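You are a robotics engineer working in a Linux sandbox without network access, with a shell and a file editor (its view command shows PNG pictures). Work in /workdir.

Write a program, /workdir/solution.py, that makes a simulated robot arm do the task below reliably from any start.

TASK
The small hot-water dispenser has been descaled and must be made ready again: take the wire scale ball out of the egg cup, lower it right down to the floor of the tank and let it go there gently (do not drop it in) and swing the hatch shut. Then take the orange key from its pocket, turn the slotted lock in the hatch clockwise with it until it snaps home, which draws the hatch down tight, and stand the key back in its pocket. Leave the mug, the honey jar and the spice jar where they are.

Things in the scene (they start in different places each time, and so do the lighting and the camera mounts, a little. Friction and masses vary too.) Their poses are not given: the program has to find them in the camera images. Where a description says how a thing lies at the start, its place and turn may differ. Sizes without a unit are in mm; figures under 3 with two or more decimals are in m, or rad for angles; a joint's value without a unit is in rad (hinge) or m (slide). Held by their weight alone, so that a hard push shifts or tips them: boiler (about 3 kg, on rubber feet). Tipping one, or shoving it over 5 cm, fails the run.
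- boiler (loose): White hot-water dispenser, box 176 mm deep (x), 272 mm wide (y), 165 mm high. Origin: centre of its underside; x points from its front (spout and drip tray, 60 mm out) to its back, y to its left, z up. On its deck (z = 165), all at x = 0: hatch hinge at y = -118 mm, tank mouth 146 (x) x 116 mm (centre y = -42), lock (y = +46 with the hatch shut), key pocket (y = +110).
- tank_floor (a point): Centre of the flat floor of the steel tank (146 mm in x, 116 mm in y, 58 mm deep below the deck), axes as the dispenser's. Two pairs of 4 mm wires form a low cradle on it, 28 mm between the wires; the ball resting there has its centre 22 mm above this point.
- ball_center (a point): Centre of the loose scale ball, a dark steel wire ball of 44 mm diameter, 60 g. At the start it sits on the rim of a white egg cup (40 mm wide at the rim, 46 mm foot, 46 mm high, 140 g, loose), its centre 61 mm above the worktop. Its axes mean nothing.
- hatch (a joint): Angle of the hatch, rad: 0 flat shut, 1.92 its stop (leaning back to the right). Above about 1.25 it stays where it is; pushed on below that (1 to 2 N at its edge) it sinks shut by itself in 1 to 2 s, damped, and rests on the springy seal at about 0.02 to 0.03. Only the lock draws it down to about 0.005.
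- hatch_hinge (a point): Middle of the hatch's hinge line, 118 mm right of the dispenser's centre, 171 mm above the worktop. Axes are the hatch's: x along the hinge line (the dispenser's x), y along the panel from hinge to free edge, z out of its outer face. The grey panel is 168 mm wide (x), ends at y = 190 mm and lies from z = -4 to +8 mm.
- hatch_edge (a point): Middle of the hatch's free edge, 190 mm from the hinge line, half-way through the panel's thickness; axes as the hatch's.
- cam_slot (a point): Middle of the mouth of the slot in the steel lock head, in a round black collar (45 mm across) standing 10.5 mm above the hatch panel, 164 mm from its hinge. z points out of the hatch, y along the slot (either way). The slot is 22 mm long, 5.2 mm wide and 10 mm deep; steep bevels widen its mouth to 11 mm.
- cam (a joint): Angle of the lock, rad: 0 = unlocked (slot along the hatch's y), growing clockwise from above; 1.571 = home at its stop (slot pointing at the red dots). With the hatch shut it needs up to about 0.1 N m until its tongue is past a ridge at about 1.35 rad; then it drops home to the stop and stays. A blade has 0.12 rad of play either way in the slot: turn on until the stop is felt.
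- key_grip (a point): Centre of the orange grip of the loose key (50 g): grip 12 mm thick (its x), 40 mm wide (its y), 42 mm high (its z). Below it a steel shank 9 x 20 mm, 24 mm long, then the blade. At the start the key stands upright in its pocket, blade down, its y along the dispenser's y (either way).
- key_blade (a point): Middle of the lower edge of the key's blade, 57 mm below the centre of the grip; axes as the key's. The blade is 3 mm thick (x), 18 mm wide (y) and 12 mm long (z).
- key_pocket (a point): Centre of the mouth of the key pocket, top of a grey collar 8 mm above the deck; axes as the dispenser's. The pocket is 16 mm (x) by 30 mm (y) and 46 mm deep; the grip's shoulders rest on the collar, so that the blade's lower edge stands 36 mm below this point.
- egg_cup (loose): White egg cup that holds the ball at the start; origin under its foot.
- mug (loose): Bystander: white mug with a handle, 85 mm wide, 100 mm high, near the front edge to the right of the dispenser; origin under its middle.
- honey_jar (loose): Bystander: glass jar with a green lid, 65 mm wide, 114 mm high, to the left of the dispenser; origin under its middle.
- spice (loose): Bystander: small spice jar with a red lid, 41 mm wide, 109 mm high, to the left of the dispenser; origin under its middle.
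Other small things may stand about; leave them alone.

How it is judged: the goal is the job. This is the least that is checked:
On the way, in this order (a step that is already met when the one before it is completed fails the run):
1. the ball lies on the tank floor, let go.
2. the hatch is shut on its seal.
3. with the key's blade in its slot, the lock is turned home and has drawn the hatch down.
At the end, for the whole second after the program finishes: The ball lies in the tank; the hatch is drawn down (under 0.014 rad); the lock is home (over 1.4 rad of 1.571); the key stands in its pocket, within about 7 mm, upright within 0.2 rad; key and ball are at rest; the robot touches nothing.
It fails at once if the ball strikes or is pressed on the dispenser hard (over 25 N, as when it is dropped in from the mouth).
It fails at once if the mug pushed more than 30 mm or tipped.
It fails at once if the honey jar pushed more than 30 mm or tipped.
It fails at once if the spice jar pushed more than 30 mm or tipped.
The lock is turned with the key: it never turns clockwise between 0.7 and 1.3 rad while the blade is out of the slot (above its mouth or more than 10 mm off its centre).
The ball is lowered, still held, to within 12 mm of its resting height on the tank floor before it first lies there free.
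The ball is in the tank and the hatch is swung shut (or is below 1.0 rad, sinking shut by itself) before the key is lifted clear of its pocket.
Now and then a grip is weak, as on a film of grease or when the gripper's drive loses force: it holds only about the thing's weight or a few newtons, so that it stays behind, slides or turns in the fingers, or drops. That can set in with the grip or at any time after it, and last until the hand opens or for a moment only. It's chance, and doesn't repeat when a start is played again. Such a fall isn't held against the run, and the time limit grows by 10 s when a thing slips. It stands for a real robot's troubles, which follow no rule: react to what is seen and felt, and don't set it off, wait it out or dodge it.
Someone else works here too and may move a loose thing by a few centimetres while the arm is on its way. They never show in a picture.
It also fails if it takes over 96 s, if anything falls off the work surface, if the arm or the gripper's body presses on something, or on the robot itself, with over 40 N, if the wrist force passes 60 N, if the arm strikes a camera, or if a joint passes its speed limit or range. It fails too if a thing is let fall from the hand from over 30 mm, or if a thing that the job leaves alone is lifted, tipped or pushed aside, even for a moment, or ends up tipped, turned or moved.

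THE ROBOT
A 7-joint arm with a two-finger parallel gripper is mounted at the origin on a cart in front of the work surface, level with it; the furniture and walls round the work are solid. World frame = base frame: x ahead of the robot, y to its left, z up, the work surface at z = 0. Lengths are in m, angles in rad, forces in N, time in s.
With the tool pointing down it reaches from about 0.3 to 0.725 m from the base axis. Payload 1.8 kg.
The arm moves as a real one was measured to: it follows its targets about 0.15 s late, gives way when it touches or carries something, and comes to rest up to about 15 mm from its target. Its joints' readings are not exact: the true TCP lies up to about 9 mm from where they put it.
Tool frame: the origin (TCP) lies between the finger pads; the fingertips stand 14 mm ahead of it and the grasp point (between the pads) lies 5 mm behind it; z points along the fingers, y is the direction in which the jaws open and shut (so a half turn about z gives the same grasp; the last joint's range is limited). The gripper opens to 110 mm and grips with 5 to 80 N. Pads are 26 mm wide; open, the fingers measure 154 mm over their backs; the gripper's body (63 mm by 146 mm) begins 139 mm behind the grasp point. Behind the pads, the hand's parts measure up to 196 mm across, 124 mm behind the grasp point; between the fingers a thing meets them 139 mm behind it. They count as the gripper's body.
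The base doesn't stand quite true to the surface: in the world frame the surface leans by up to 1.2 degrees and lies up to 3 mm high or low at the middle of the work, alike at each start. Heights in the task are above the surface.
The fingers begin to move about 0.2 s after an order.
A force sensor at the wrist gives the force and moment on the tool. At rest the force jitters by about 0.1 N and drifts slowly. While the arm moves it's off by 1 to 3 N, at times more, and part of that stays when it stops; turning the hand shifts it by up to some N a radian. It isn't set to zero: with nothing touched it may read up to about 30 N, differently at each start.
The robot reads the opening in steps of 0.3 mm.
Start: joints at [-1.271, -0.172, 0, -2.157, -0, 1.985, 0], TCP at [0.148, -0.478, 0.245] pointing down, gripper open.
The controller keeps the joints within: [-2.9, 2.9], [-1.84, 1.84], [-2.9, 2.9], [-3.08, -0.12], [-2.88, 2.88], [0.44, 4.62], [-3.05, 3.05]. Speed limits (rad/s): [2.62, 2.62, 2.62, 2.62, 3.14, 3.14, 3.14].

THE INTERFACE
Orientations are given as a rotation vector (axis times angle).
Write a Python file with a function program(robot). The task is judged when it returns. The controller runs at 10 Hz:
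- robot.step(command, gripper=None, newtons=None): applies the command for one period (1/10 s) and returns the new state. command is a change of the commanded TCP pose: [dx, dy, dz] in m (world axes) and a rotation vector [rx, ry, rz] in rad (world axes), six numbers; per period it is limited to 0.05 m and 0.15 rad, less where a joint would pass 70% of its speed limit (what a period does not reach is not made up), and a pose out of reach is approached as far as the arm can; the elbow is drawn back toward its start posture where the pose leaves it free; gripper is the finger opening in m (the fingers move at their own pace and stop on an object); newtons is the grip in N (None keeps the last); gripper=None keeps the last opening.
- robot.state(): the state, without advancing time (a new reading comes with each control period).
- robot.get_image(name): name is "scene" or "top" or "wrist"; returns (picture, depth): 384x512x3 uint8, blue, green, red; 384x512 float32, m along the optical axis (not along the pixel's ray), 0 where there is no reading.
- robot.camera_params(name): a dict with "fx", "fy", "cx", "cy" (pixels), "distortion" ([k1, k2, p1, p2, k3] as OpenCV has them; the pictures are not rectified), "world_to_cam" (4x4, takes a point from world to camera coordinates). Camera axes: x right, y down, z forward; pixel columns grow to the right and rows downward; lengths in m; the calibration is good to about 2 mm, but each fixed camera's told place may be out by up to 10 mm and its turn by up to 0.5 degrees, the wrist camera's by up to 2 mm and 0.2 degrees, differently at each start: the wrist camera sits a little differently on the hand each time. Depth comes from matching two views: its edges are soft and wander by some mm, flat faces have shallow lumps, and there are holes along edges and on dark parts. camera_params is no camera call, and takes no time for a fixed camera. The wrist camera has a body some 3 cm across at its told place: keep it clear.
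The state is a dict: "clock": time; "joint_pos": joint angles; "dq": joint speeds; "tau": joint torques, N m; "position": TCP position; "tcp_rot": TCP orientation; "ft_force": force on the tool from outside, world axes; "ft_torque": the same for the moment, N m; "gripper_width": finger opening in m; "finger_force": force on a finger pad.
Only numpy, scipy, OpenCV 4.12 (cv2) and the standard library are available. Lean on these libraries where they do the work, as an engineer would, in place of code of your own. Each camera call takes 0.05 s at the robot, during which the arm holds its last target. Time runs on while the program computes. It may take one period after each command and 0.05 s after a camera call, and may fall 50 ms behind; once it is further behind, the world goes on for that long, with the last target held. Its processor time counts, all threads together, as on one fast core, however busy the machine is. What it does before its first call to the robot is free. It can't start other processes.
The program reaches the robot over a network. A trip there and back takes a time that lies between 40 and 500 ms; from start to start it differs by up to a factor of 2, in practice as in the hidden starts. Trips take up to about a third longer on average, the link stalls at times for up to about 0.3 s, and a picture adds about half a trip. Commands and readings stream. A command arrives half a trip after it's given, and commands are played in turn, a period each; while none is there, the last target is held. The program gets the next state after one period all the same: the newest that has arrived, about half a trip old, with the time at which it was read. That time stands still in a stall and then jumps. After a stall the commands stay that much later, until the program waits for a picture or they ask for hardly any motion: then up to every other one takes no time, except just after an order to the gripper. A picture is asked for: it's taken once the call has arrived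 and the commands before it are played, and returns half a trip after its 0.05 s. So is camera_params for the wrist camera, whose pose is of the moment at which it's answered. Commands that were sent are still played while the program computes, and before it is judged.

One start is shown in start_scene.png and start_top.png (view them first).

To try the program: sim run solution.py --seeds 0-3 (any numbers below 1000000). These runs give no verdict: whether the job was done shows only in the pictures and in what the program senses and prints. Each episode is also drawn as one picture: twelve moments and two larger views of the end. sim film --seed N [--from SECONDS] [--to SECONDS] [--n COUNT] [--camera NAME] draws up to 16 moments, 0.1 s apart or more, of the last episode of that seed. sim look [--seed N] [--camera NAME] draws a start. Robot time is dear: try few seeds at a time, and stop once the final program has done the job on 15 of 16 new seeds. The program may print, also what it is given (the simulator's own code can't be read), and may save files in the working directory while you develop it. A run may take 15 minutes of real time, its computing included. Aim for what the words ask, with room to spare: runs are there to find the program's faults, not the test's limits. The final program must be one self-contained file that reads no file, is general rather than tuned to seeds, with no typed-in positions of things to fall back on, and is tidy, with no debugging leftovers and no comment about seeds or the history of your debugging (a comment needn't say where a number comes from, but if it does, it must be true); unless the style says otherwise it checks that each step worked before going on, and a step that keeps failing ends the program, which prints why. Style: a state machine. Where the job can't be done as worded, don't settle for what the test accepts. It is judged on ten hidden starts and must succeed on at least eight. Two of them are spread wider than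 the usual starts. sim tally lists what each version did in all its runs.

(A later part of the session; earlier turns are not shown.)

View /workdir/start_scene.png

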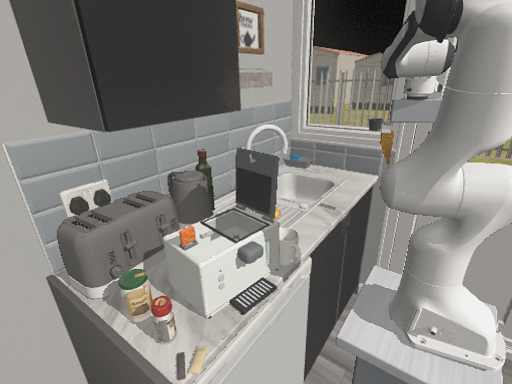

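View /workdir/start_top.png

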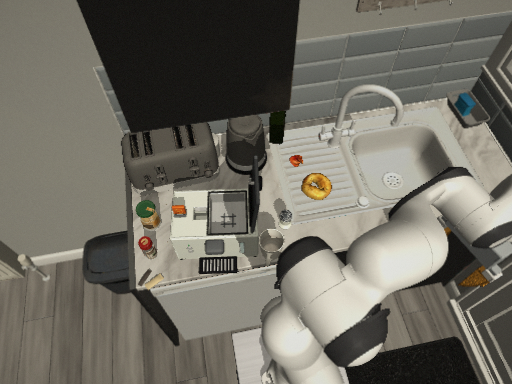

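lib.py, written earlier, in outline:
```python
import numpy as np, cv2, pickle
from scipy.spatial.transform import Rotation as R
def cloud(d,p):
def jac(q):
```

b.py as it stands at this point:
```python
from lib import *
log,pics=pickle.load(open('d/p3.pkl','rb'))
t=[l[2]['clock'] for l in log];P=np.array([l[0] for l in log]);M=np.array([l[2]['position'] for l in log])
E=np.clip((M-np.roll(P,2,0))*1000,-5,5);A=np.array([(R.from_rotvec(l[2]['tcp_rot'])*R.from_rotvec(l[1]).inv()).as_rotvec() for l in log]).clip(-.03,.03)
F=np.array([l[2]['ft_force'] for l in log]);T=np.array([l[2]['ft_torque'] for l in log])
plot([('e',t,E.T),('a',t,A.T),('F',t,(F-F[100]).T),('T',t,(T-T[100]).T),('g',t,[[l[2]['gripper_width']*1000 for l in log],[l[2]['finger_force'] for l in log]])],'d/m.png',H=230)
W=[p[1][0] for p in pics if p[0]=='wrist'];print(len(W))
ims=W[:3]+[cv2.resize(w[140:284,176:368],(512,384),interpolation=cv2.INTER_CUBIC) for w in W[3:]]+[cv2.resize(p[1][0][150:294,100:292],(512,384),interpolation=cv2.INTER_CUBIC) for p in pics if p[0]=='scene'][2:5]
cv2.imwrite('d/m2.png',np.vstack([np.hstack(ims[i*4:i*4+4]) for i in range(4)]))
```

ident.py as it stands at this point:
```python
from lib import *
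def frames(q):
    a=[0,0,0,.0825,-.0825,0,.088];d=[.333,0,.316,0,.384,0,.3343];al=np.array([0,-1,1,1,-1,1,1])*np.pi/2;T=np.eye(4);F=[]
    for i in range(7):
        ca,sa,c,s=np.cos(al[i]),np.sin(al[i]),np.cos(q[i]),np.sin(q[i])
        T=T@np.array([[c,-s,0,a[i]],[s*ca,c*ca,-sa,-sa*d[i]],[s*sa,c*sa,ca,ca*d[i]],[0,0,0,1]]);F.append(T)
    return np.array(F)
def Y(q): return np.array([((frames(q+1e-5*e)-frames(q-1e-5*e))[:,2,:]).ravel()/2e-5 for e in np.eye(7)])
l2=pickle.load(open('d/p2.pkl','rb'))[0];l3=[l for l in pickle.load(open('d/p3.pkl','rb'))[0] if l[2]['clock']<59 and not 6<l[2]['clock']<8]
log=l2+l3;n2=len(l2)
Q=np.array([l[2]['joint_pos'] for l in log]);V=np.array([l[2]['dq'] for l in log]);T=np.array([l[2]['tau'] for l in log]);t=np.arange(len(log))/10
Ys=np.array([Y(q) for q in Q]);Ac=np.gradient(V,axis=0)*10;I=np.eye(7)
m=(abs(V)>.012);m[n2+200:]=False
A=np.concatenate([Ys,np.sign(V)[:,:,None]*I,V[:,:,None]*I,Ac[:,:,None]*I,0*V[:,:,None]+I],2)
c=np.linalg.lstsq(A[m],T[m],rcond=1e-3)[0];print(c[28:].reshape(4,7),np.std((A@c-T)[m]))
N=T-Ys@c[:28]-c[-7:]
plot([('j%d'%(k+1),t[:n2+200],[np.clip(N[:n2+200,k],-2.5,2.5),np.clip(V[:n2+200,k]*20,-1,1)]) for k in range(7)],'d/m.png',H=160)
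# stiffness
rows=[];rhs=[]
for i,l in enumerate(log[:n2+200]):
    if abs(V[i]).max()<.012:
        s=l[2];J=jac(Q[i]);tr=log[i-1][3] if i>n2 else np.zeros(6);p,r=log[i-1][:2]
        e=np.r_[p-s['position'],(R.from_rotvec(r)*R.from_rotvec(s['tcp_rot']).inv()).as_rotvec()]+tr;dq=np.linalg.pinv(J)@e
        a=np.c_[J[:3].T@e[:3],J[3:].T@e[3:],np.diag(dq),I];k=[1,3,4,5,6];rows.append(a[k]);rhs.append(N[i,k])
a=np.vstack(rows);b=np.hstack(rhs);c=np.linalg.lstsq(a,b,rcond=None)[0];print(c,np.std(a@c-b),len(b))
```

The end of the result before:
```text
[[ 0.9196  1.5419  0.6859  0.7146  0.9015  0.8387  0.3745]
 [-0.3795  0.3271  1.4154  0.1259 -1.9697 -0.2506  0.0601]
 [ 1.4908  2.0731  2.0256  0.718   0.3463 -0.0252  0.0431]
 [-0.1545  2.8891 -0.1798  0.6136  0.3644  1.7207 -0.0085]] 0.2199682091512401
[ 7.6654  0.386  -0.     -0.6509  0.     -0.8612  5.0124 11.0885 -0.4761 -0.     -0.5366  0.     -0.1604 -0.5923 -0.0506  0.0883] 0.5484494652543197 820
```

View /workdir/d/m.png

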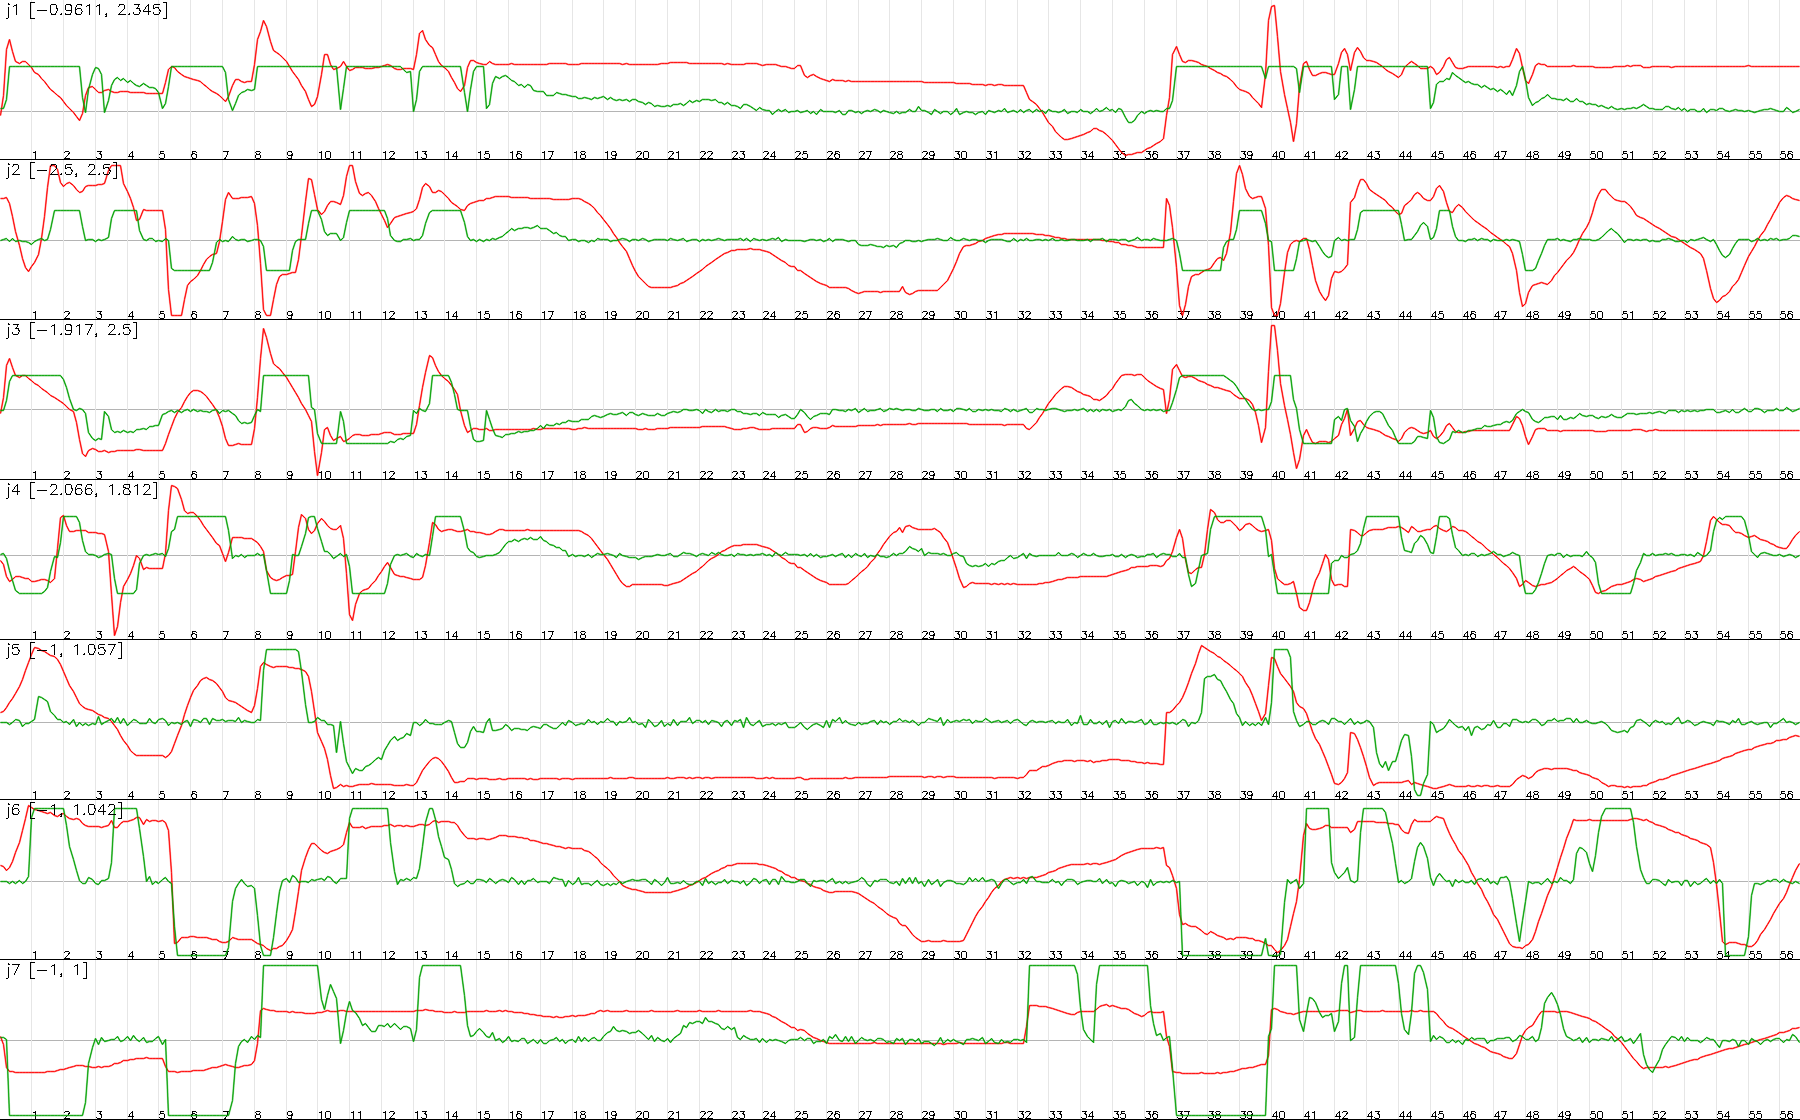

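```bash
cd /workdir; sed -i 's/if abs(V\[i\]).max()<.012:/if abs(V[i]).max()<.012 and i>5 and abs(i-n2)>5 and abs(V[i+1]).max()<.02:/' ident.py; cat >> ident.py <<'E'
r=(a@c).reshape(-1,5);b=b.reshape(-1,5)
plot([('j',np.arange(len(r))/10,[r[:,k],b[:,k]]) for k in range(5)],'d/m.png',H=160)
E
python3 ident.py
```

View /workdir/d/m.png

```text
[[ 0.9196  1.5419  0.6859  0.7146  0.9015  0.8387  0.3745]
 [-0.3795  0.3271  1.4154  0.1259 -1.9697 -0.2506  0.0601]
 [ 1.4908  2.0731  2.0256  0.718   0.3463 -0.0252  0.0431]
 [-0.1545  2.8891 -0.1798  0.6136  0.3644  1.7207 -0.0085]] 0.2199682091512401
[316.0724 -28.6692  -0.      96.2577   0.      16.5045  35.5688  34.5119  46.683    0.       0.5378  -0.      -0.0527  -0.3136   0.1164  -0.2532] 0.14163562275817018 745
```

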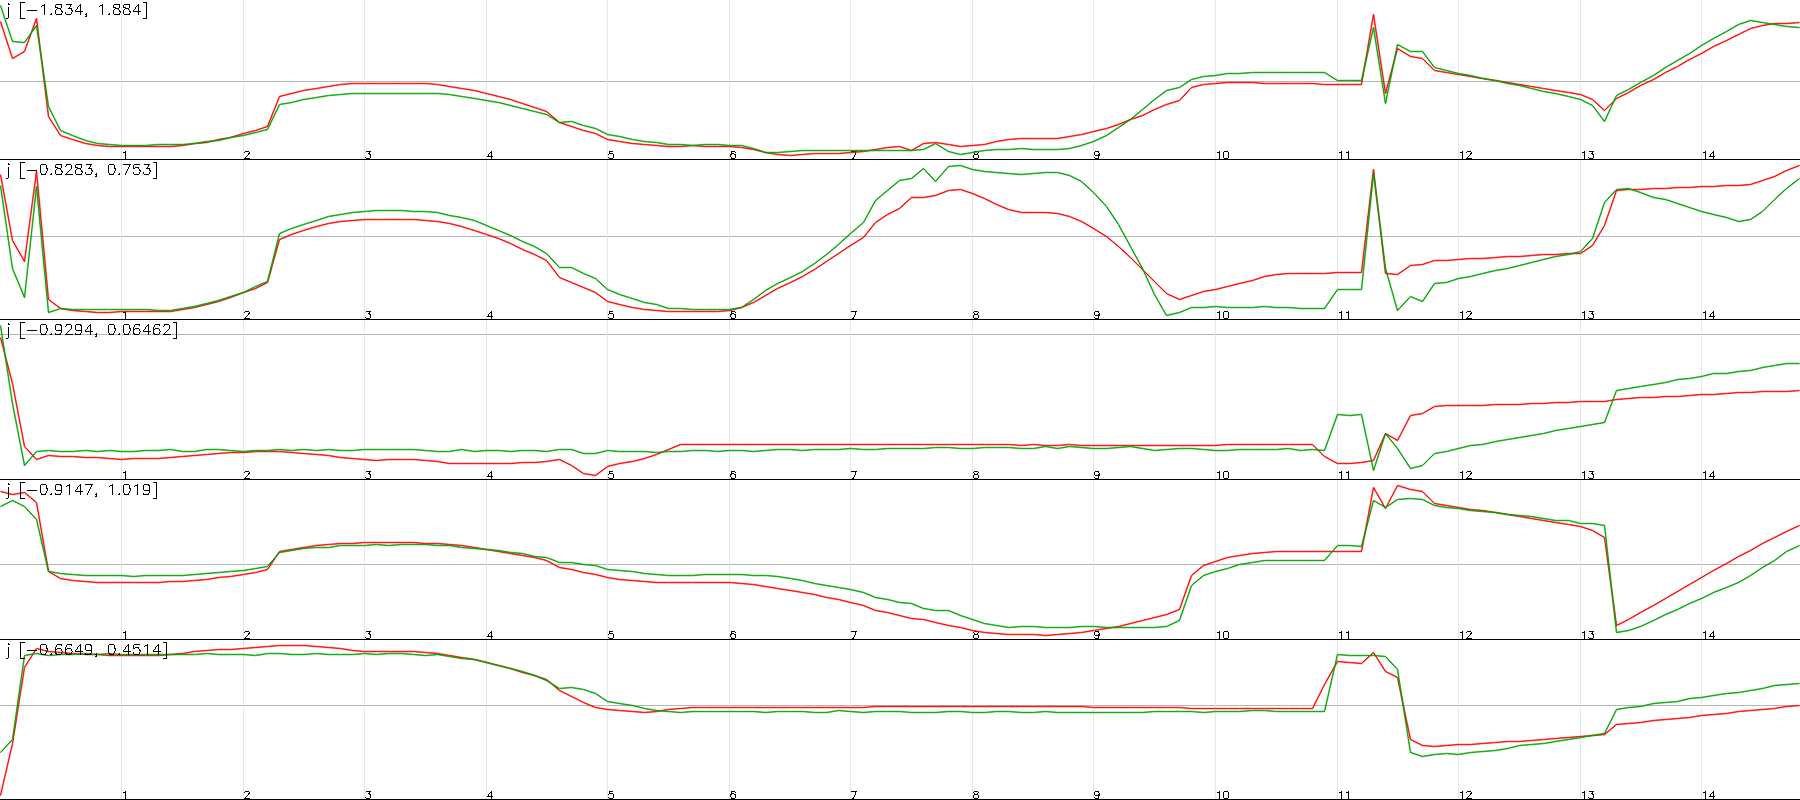

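```bash
cd /workdir; sed -i 's/^        a=np.c_\[J\[:3\]/        z=R.from_rotvec(s["tcp_rot"]).apply([0,0,-float(sys.argv[1])]);J[:3]+=np.cross(J[3:].T,z).T;e=J@dq\n&/; 1a import sys' ident.py; for o in .12 .18 .2273 .28; do python3 ident.py $o | tail -1; done
```

```text
[456.0143 -10.3831  -0.      73.7434  -0.      18.1184  35.0429  32.4449  31.1968  -0.       0.6637   0.      -0.2186  -0.2222   0.049   -0.1261] 0.09560419819061405 745
[520.5402  -1.7186   0.      58.1793  -0.      21.1497  34.5239  31.8956  23.8589   0.       0.7268  -0.      -0.3137  -0.1734  -0.0186  -0.0658] 0.07853901932267025 745
[547.1571   2.6399  -0.      46.2626  -0.      24.8126  34.1853  32.1164  20.1678   0.       0.7583   0.      -0.3726  -0.1435  -0.0851  -0.0355] 0.08424044625468977 745
[532.2838   3.082   -0.      37.1838  -0.      29.6584  34.2166  33.297   19.7933  -0.       0.756   -0.      -0.3959  -0.1294  -0.1583  -0.0324] 0.11271509294188913 745
```

```bash
cd /workdir; cat > osim.py <<'E'
from lib import *
import itertools, multiprocessing as mp
exec(open('ident.py').read().split('def Y')[0].split('import sys')[1])
FR=np.array([.92,1.45,.65,.72,.82,.84,.37]);KQ=np.array([45,50,50,23,34,32,22.])
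def kin(q):
    F=frames(q);z=F[:,:3,2];T=F[-1];J=np.vstack([np.cross(z,T[:3,3]-F[:,:3,3]).T,z.T]);Jf=np.cross(z,T[:3,3]-.2*T[:3,2]-F[:,:3,3]).T
    return J,530*Jf.T@Jf+np.diag(KQ),F
q0=np.array([.42,-.05,0.02,-2.05,0.0,2.0,-.9]);J,K,F=kin(q0);Ji=np.linalg.pinv(J);Ki=np.linalg.inv(K)
M=np.diag([.5,.5,.5,.4,.15,.15,.1])
for i,(m,o) in {2:(4,0),3:(3,0),4:(4,0),6:(2,-.2)}.items():
    Jm=np.cross(F[:,:3,2],F[i,:3,3]+o*F[i,:3,2]-F[:,:3,3]).T;Jm[:,i+1:]=0;M=M+m*Jm.T@Jm
def run(a):
    al,eps,g,lim=a;out=[]
    for seed,delay in enumerate([1,1,1,2,2,3]):
        rg=np.random.default_rng(seed);f=FR*rg.uniform(.85,1.15,7);bias=rg.normal(0,1,7)*[.05,.5,.05,.3,.1,.1,.02]
        ref=[np.zeros(6)];ph=[0]
        for v,n in (([.03,.06,0],10),([0,0,-.03],15),([0,0,.07],10),([-.01,-.064,0],10),([0,0,-.02],15),([.004,0,0],3)):
            p=ref[-1]
            for u in np.arange(1,n+1)/n: ref.append(p+np.r_[v,0,0,0]*u*u*(3-2*u));ph.append(1 if n==15 else 0)
            ref+=[ref[-1]]*15;ph+=[0]*3+[3]*4+[2]*8
        q=np.zeros(7);v=q.copy();U=[q.copy()]*(delay+1);ti=q.copy();E=[];dt=.02;D=.1*K;A=M+dt*D+dt*dt*K
        for k,r in enumerate(ref):
            e=Ji@(r-J@q);ed=Ji@(ref[max(0,k-3)]-J@q);E.append(J@ed)
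            if ph[k]: ti+=np.clip(g*K@ed,-lim*FR,lim*FR)
            U.append(Ji@(r+J@Ki@(al*FR*np.clip(e/eps,-1,1)+ti)))
            for j in range(5):
                u=U[-delay-2]+(U[-delay-1]-U[-delay-2])*min(1,(j+1)/3);b=M@v+dt*(K@(u-q)+bias)
                for _ in range(4):
                    for i in range(7):
                        x=b[i]-A[i]@v+A[i,i]*v[i];v[i]=np.sign(x)*max(0,abs(x)-dt*f[i])/A[i,i]
                q=q+dt*v
        E=np.array(E);ph=np.array(ph);n=np.linalg.norm(E[:,:2],axis=1)*1e3
        out.append([np.sqrt(np.mean(n[ph==2]**2)),np.sqrt(np.mean(n[ph==1]**2)),np.sqrt(np.mean(E[ph==2,3:]**2))*1e3])
    return a,np.array(out)
res=mp.Pool(4).map(run,[(0,1,.25,9),(0,1,.12,9)]+list(itertools.product((.5,.7,.85),(.001,.002,.004),(.05,.1,.2),(.04,.15))))
for a,o in res[:2]+sorted(res,key=lambda r:r[1][:,:2].mean())[:14]: print(a,o.mean(0).round(2),o[:,0].round(1))
E
OMP_NUM_THREADS=1 python3 osim.py
```

```text
(0, 1, 0.25, 9) [2.55 2.31 5.44] [2.2 1.8 1.8 3.  2.9 3.7]
(0, 1, 0.12, 9) [3.01 2.9  7.49] [2.8 2.6 2.9 2.8 3.1 3.8]
(0.85, 0.001, 0.2, 0.04) [0.93 0.66 1.92] [1.2 0.7 1.  0.8 1.1 0.7]
(0.85, 0.001, 0.2, 0.15) [0.93 0.7  1.42] [0.9 0.5 0.8 0.9 1.2 1.3]
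(0.85, 0.001, 0.1, 0.15) [0.9  0.76 1.78] [1.2 0.8 0.9 0.9 0.8 0.9]
(0.85, 0.001, 0.1, 0.04) [0.9  0.76 1.84] [1.2 0.8 0.9 0.9 0.7 0.9]
(0.85, 0.002, 0.2, 0.15) [1.01 0.75 1.78] [1.  0.7 0.9 1.1 1.3 1.2]
(0.85, 0.001, 0.05, 0.04) [0.88 0.92 1.87] [1.3 0.9 0.8 0.7 0.8 0.8]
(0.85, 0.001, 0.05, 0.15) [0.88 0.93 1.88] [1.3 0.9 0.8 0.7 0.8 0.8]
(0.85, 0.002, 0.1, 0.15) [1.08 0.87 2.41] [1.3 1.  1.1 1.1 0.9 1.2]
(0.85, 0.002, 0.2, 0.04) [1.15 0.82 2.87] [1.4 1.  1.2 1.1 1.1 1.1]
(0.85, 0.002, 0.1, 0.04) [1.11 0.9  2.58] [1.3 1.  1.1 1.2 0.9 1.2]
(0.85, 0.004, 0.2, 0.15) [1.11 0.93 2.46] [1.1 1.  1.1 1.2 1.  1.3]
(0.85, 0.002, 0.05, 0.04) [1.07 1.04 2.35] [1.4 1.1 1.  1.  1.  1.1]
(0.85, 0.002, 0.05, 0.15) [1.08 1.05 2.35] [1.4 1.1 1.  1.  1.  1.1]
(0.85, 0.004, 0.1, 0.15) [1.36 1.06 3.2 ] [1.5 1.3 1.4 1.5 1.2 1.2]
```

```bash
cd /workdir; cat > b.py <<'E'
from lib import *
log,pics=pickle.load(open('d/p3.pkl','rb'))
W=[p for p in pics if p[0]=='wrist'];row=[];row2=[]
B=R.from_euler('z',-.208);O=np.array([.5075,.1463,.006])
for i in (2,3,12):
    (im,d),p=W[i][1:3];K=np.array([[p['fx'],0,p['cx']],[0,p['fy'],p['cy']],[0,0,1]])
    g=(np.arange(600)-300)/6000;X,Y=np.meshgrid(g,-g);Q=B.apply(np.dstack([X,Y+.046,0*X+.1935]).reshape(-1,3))+O;T=p['world_to_cam']
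    uv=cv2.projectPoints(Q,cv2.Rodrigues(T[:3,:3])[0],T[:3,3],K,p['distortion'])[0].reshape(600,600,2).astype(np.float32)
    row.append(cv2.remap(im,uv,None,cv2.INTER_CUBIC))
    P=B.inv().apply(cloud(d,p)[d>0]-O);r=np.hypot(P[:,0],P[:,1]-.046)
    print([np.median(P[(r>a)&(r<b)&(P[:,2]<.21),2]).round(4) for a,b in((.009,.018),(.029,.04))],np.median(P[(abs(P[:,0])<.07)&(abs(P[:,1]-.1)<.02),2]))
for i in (6,8,9):
    (im,d),p,s=W[i][1:];P=(cloud(d,p)-s['position'])@R.from_rotvec(s['tcp_rot']).as_matrix();h=cv2.cvtColor(im,cv2.COLOR_BGR2HSV)
    m=((h[...,0]<13)&(h[...,0]>4)&(h[...,1]>140)).astype(np.uint8);m[:190]=0
    o=np.zeros((600,600,3),np.uint8)
    for mm,c in ((m,(90,90,90)),(cv2.erode(m,np.ones((3,9))),(0,255,0))):
        for q in P[(mm>0)&(d>0)]: cv2.circle(o,(int(300+q[0]*7000),int(300+q[2]*7000)),1,c,-1)
    cv2.rectangle(o,(160,300-147+28),(440,300+147+28),(0,0,255))
    row2.append(np.vstack([o,cv2.resize(np.hstack([im[195:285,248:293],cv2.applyColorMap((h[195:285,248:293,0].clip(0,25)*10),2)]),(600,600),interpolation=0)]))
    print(h[240,255:290,0],h[260,255:290,0],h[200:285:3,271].T)
cv2.imwrite('d/m.png',np.vstack([np.hstack(row),np.hstack(row2)]))
for l in log[-75:-20]: s=l[2];print('%.1f'%s['clock'],np.round(B.inv().apply(s['position']-O)*1000,1),np.round(s['ft_force'],1),np.round(s['ft_torque'],3),s['gripper_width'])
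E
python3 b.py
```

View /workdir/d/m.png

```text
[np.float64(0.1918), np.float64(0.1819)] 0.16634715624055024
[np.float64(0.1908), np.float64(0.1807)] 0.16518884763040675
[np.float64(0.1922), np.float64(0.1819)] 0.1660434907379758
[11 10 10 11 11 11 11 12 12 11 10 10 10 10 10 10  9  4 90 70 51 36 39 30 30 40 42 30 38 40 43 30 35 38 26] [ 9  9 10 10 10 10 10  9 10 10 10 10 10 10 10 10 11 25 38 40 35 36 39 30 30 41 34 39 40 45 36 24 34 30 35] [[ 42  96  84  75  80  85  90   6   9   9   9  10   9   8   8  10  10   7  11  10  11  11  26  70 120  65 120  30 105]
 [ 13  14  11  10  14  14   5  64 126 165 174 185 159 161 157 154  75  75  74  68  61  66  18  13  12  31   6  59  78]
 [191  93 117 107 108 110 103 112 125 113 116 105  98  73  73  78  98 102 103 105 101 104 101  60  42  50  43  13  13]]
[17 17 18 17 19 16 17 17 17 17 18 17 11 10 10 11 10 11 10 10 10 10 10 11 14 17 17 17 18 17 16 18 17 18 17] [17 18 17 18 17 18 18 18 18 17 18 17 19 17 15 11 10 11 10 11 10 10 10 10 14 16 16 18 17 18 17 18 16 17 18] [[105  10  10   9  10  10  10  11  12  12  12  12  11  11  10  11  10  10  10   9  10   9  11  15  17  16  18  19  17]
 [  8 138 203 204 204 213 205 198 197 195 195 196 202 205 200 207 201 208 210 201 204 207 202  68  47 112 152 169 186]
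 [ 64  85 128 131 134 133 203 231 236 236 237 237 235 117 120 118 122 119 118 122 119 116 115  82  76  59  62  68  70]]
[18 17 18 17 17 18 17 18 17 17 18 17 13 10 10 10 10 10 10 10 10 10 10 10 15 17 18 18 18 18 18 17 17 17 17] [17 17 17 18 17 18 18 17 17 17 18 18 17 18 15 10 10  9 10 10  9 10  9 11 14 17 17 17 17 17 18 17 18 16 18] [[113   9  10   9  11  10  10  11  11  11  12  11  10  10  11  10  10  10   9  10  10  10  10  15  15  19  19  17  19]
 [ 93 167 210 207 210 210 204 199 200 199 197 199 202 199 213 208 210 205 200 198 207 212 202  98  93 119 147 164 179]
 [ 11  64 118 121 125 125 181 227 231 232 232 233 130 133 110 113 114 113 116 116 112 112 111  68  55  58  59  67  67]]
67.3 [ -2.2  47.1 267.5] [  7.2  14.3 -26.8] [ 0.348 -0.541 -0.167] 0.010101
67.4 [ -2.9  46.7 266.3] [  7.   13.8 -27.2] [ 0.238 -0.376 -0.167] 0.010101
67.5 [ -2.   47.7 265.3] [  7.4  14.3 -26.8] [ 0.345 -0.531 -0.168] 0.010101
67.6 [ -2.8  47.2 263.8] [  6.8  13.8 -27.1] [ 0.245 -0.368 -0.168] 0.010101
67.7 [ -2.1  47.9 262.6] [  7.4  13.9 -26.8] [ 0.338 -0.544 -0.163] 0.010101
67.8 [ -2.9  47.1 261. ] [  6.9  13.7 -27.3] [ 0.271 -0.361 -0.168] 0.010101
67.9 [ -2.1  47.6 259.7] [  7.4  14.6 -26.7] [ 0.371 -0.512 -0.169] 0.010101
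68.0 [ -2.4  46.3 257.8] [  6.9  13.2 -26.9] [ 0.223 -0.389 -0.153] 0.010101
68.1 [ -1.4  46.9 256.1] [  7.2  14.5 -27. ] [ 0.384 -0.507 -0.165] 0.010101
68.2 [ -1.3  45.6 253.9] [  6.8  13.6 -27.1] [ 0.243 -0.406 -0.163] 0.010101
68.3 [ -0.2  46.4 252. ] [  7.   14.2 -27.1] [ 0.397 -0.516 -0.163] 0.010101
68.4 [ -0.1  45.4 249.9] [  7.1  13.4 -27.3] [ 0.249 -0.415 -0.158] 0.010101
68.5 [  0.7  46.1 248.3] [  7.   14.5 -26.1] [ 0.469 -0.317 -0.168] 0.010101
68.6 [ -0.1  45.9 246.9] [  6.5  14.2 -26.5] [ 0.493 -0.11  -0.174] 0.010101
68.7 [ -0.3  46.3 246.1] [  7.   14.3 -25.6] [ 0.391 -0.35  -0.172] 0.010101
68.8 [ -0.3  45.9 245.6] [  6.5  14.8 -25. ] [ 0.68  -0.048 -0.187] 0.010101
68.9 [ -0.3  46.2 244.9] [  6.5  14.8 -24.4] [ 0.404 -0.226 -0.185] 0.010101
69.0 [ -0.3  45.9 244.3] [  5.8  15.2 -23.6] [ 0.798  0.119 -0.205] 0.010101
69.1 [ -0.3  46.3 243.5] [  6.   14.7 -22.7] [ 0.421 -0.095 -0.192] 0.010101
69.2 [ -0.2  45.9 242.8] [  5.4  15.  -21.8] [ 0.847  0.29  -0.206] 0.010101
69.3 [ -0.3  46.3 242. ] [  5.6  15.  -21.3] [ 0.442  0.064 -0.187] 0.010101
69.4 [ -0.2  45.9 241.3] [  5.3  15.  -21.5] [ 0.74   0.294 -0.204] 0.010101
69.5 [ -0.4  46.1 238.4] [  6.3  15.8 -24.1] [ 0.763 -0.128 -0.202] 0.010101
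69.6 [ -0.2  46.  236.6] [  5.2  15.5 -21.5] [ 0.953  0.43  -0.205] 0.010101
69.7 [ -0.2  46.3 236.6] [  5.   14.4 -21.1] [ 0.474  0.522 -0.192] 0.010101
69.8 [ -0.1  46.  236.5] [  4.9  15.7 -21.1] [ 0.991  0.55  -0.203] 0.010101
70.2 [  0.   46.  236.5] [  4.6  15.7 -20.9] [ 0.995  0.64  -0.2  ] 0.010101
70.3 [ -0.   46.  236.5] [  4.5  15.6 -20.9] [ 0.951  0.606 -0.205] 0.010101
70.4 [ -0.1  46.1 236.5] [  4.9  15.5 -21. ] [ 0.835  0.493 -0.193] 0.010101
70.5 [ -0.   46.  236.5] [  5.3  15.5 -21.1] [ 0.858  0.41  -0.18 ] 0.010101
70.6 [  0.1  45.9 236.5] [  5.5  15.3 -21.7] [ 0.791  0.277 -0.173] 0.010101
70.7 [  0.3  45.7 236.5] [  5.3  15.3 -22.1] [ 0.736  0.202 -0.18 ] 0.010101
70.8 [  0.6  45.6 236.5] [  5.8  14.5 -22.6] [ 0.676  0.127 -0.17 ] 0.010101
70.9 [  0.9  45.5 236.6] [  6.5  14.5 -22.7] [ 0.597  0.064 -0.162] 0.010101
71.0 [  0.9  45.5 236.6] [  5.3  14.8 -22.3] [ 0.621  0.348 -0.145] 0.010101
71.1 [  0.8  45.7 236.6] [  3.8  14.8 -21.7] [ 0.528  0.618 -0.134] 0.010101
71.2 [  0.7  45.8 236.6] [  3.7  14.8 -21.1] [ 0.515  0.802 -0.135] 0.010101
71.3 [  0.6  45.8 236.5] [  4.3  15.9 -21.5] [ 0.464  0.708 -0.119] 0.010101
71.4 [  0.7  45.8 236.5] [  4.8  15.1 -21.3] [ 0.446  0.683 -0.119] 0.010101
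71.5 [  0.7  45.7 236.5] [  4.2  14.6 -21.1] [ 0.498  0.732 -0.114] 0.010101
71.6 [  0.7  45.7 236.5] [  4.1  14.9 -21. ] [ 0.446  0.701 -0.117] 0.010101
71.7 [  0.8  45.6 236.5] [  4.2  14.7 -20.9] [ 0.436  0.7   -0.115] 0.010101
71.8 [  0.8  45.6 236.5] [  4.2  14.8 -21.3] [ 0.45   0.72  -0.114] 0.010101
71.9 [  0.8  45.6 236.5] [  4.2  14.9 -21.2] [ 0.458  0.716 -0.111] 0.010101
72.4 [  0.8  45.6 236.5] [  4.2  14.9 -21.3] [ 0.462  0.718 -0.108] 0.010101
72.5 [  0.8  45.6 236.5] [  4.2  14.8 -21.1] [ 0.439  0.701 -0.111] 0.010101
72.6 [  0.7  45.7 236.5] [  4.4  14.5 -21.2] [ 0.335  0.636 -0.109] 0.010101
72.7 [  0.7  45.7 236.5] [  4.4  14.2 -21.2] [ 0.19   0.576 -0.117] 0.010101
72.8 [  0.8  45.9 236.7] [  4.3  14.1 -22.7] [ 0.317  0.718 -0.132] 0.010101
72.9 [  1.3  46.6 237.7] [  3.   14.7 -24.3] [ 0.435  0.916 -0.129] 0.010101
73.0 [  2.   47.8 239.1] [  4.1  15.3 -26.5] [ 0.619  0.969 -0.126] 0.010101
73.1 [  2.5  48.7 240.6] [  3.6  14.  -27.4] [ 0.1    0.924 -0.127] 0.010101
73.2 [  2.7  48.4 242.3] [  3.   15.2 -28.2] [ 0.617  1.145 -0.177] 0.010101
73.3 [  2.7  48.6 245.7] [  2.7  14.3 -28.2] [ 0.473  1.082 -0.174] 0.010101
73.4 [  5.   48.4 251.2] [  6.2  12.4 -27.3] [ 0.18  -0.223 -0.154] 0.010101
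```

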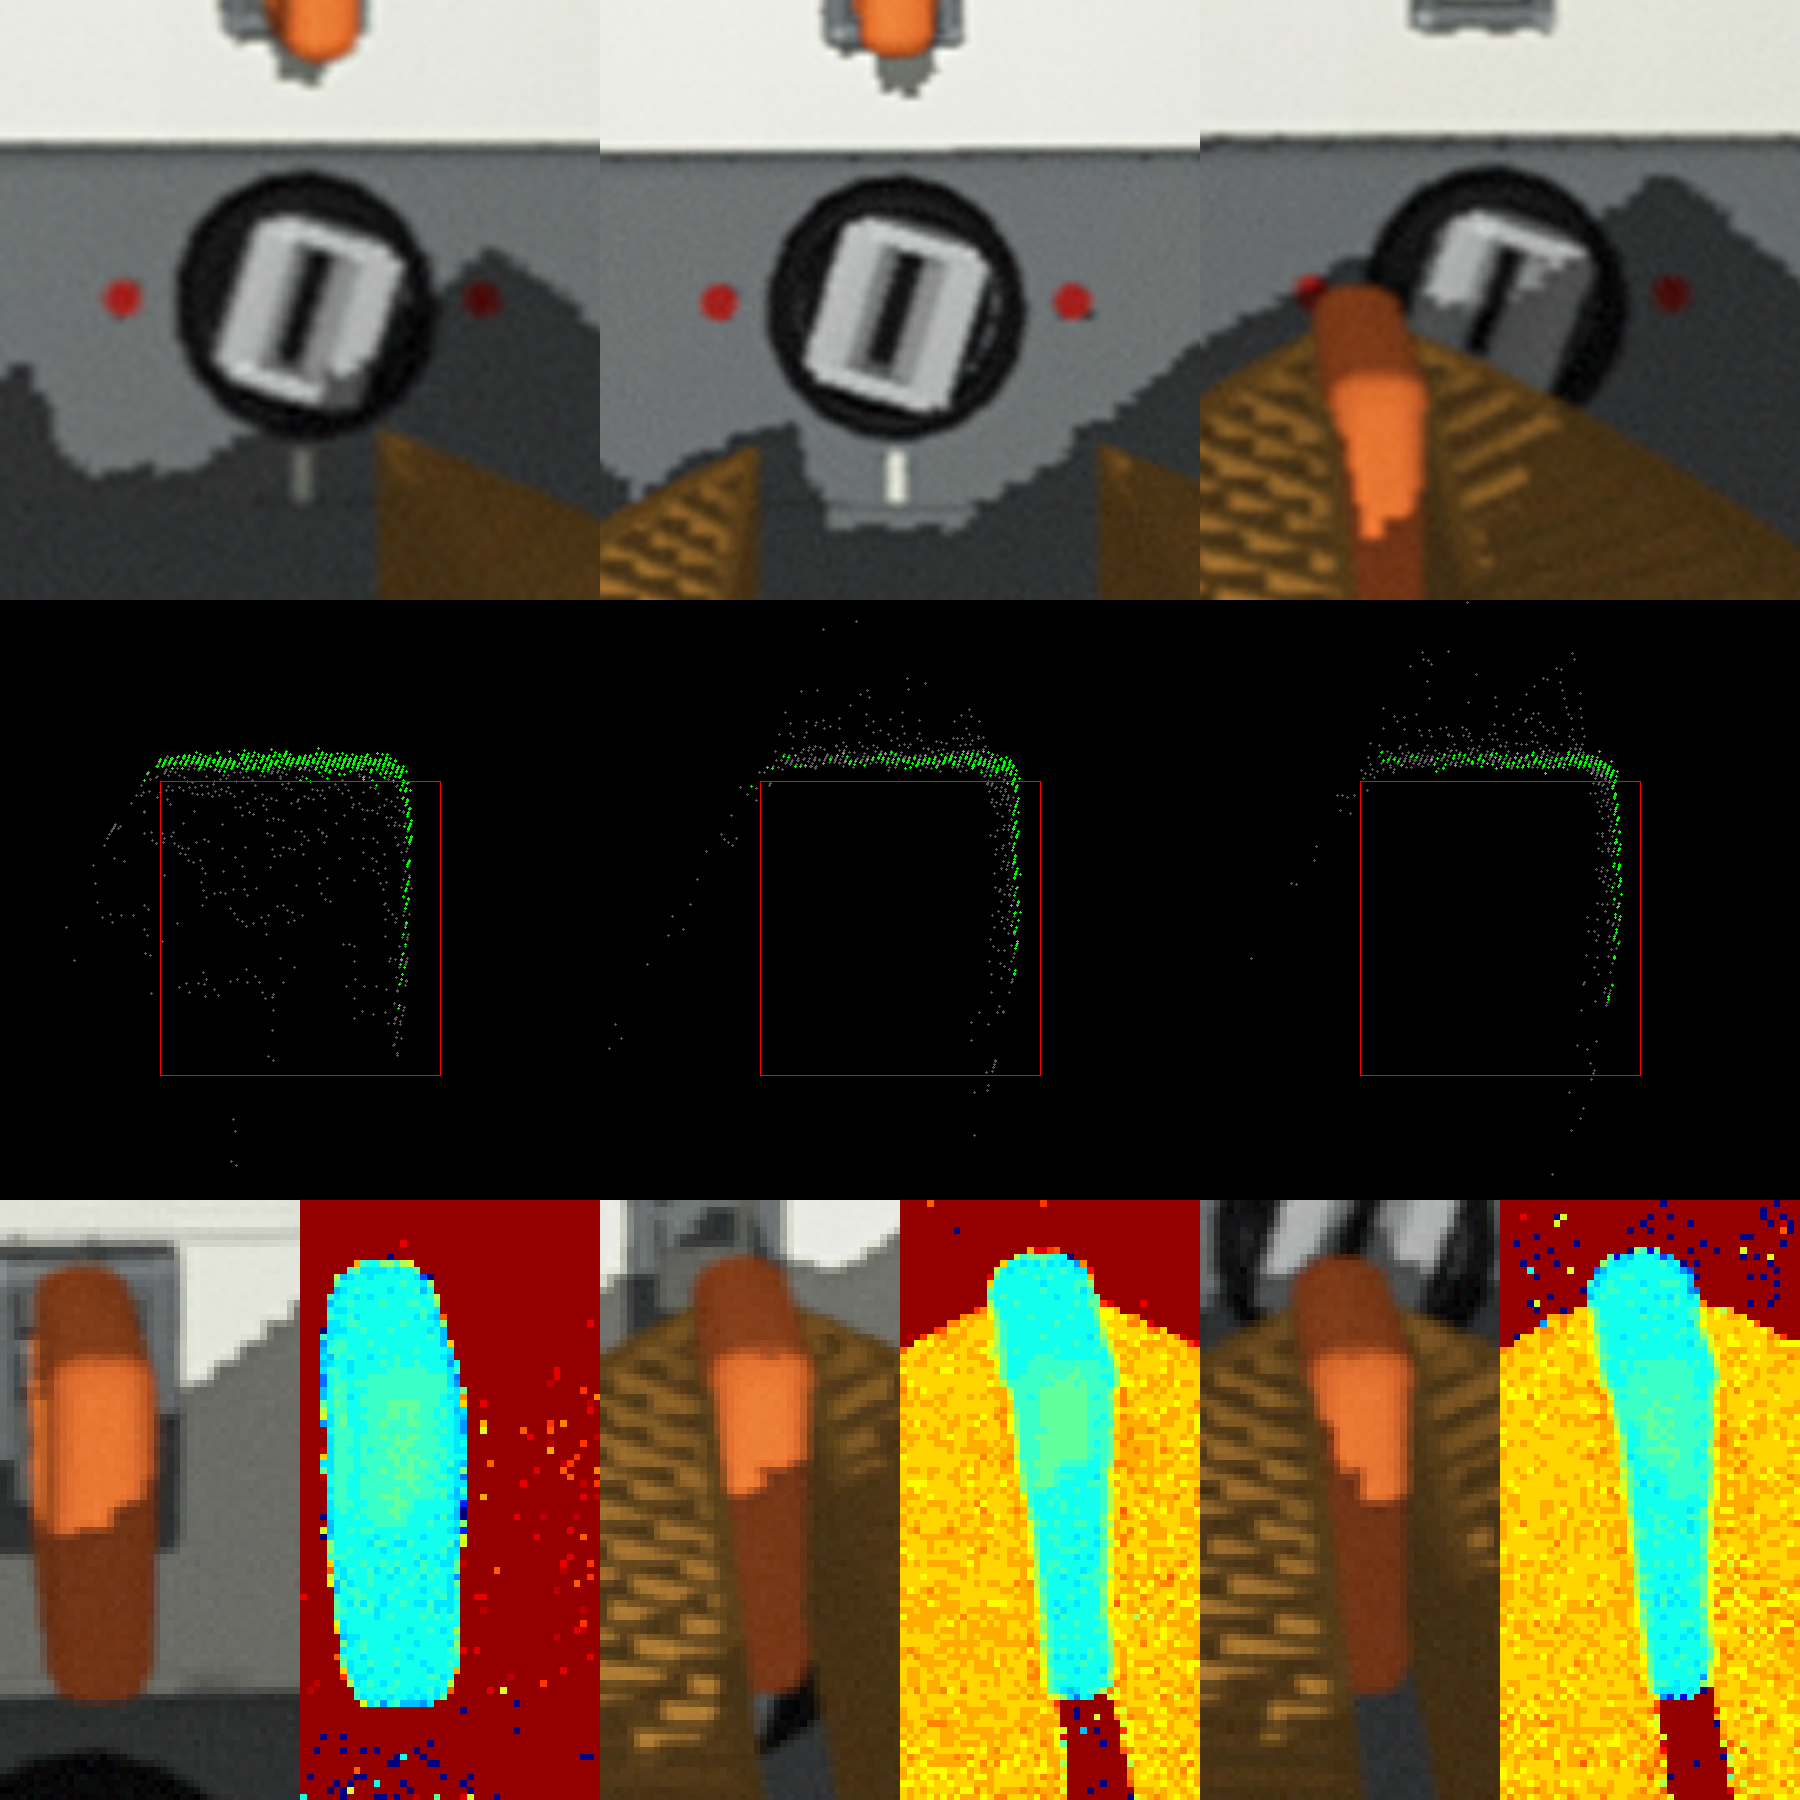

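```bash
cd /workdir; cat > b.py <<'E'
from lib import *
o=np.zeros((900,1800,3),np.uint8)
for f in ('p2','p3'):
  log,pics=pickle.load(open('d/%s.pkl'%f,'rb'))
  if f=='p2':
    for l in log[-48::4]: print(l[2]['joint_pos'][6].round(2),l[2]['ft_torque'],l[2]['ft_force'])
  for n,(im,d),p,s in pics:
    if n!='scene': continue
    g=cv2.morphologyEx(d,cv2.MORPH_GRADIENT,np.ones((3,3)))
    P=(cloud(d,p)[(d>0)&(g<.015)]-s['position'])@R.from_rotvec(s['tcp_rot']).as_matrix();r=np.hypot(P[:,0],P[:,1]);P=P[(r<.2)&(P[:,2]<-.14)&((r<.11)|(P[:,2]<-.27))]
    Q=R.from_euler('z',s['joint_pos'][6]).apply(P)
    for k,(u,v) in enumerate([((P[:,0]+P[:,1])*.707,P[:,2]),(Q[:,1],Q[:,2]),(Q[:,0],Q[:,2])]):
        o[(900+v*2000).astype(int).clip(0,899),(300+600*k+(u*2000).clip(-299,299)).astype(int)]=255
o[::100,:,2]=160;o[:,::100,2]=160
cv2.imwrite('d/m.png',o)
E
python3 b.py
```

View /workdir/d/m.png

```text
-0.9 [ 0.291  -0.4842 -0.1707] [  7.1257  14.0644 -26.6192]
-0.9 [ 0.2966 -0.4892 -0.1718] [  7.2492  14.1055 -26.6435]
-0.79 [ 0.2813 -0.4654 -0.1674] [  7.3844  14.0543 -26.2637]
-0.52 [ 0.2472 -0.4103 -0.1604] [  7.6315  13.2465 -26.1744]
-0.25 [ 0.2429 -0.3507 -0.1382] [  6.8629  14.2913 -26.1888]
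-0.15 [ 0.2316 -0.33   -0.13  ] [  6.5985  14.7984 -26.4543]
-0.15 [ 0.2454 -0.3305 -0.1356] [  6.824   14.8004 -26.4604]
-0.12 [ 0.2379 -0.3244 -0.1263] [  7.1093  14.7901 -26.3988]
0.09 [ 0.2539 -0.2819 -0.0974] [  7.0112  14.7494 -26.3678]
0.4 [ 0.2691 -0.2236 -0.0557] [  6.5169  15.0418 -25.6565]
0.62 [ 0.3106 -0.1873 -0.0223] [  7.0101  15.4549 -26.3206]
0.65 [ 0.3135 -0.1809 -0.0177] [  7.086   15.6063 -26.5501]
```

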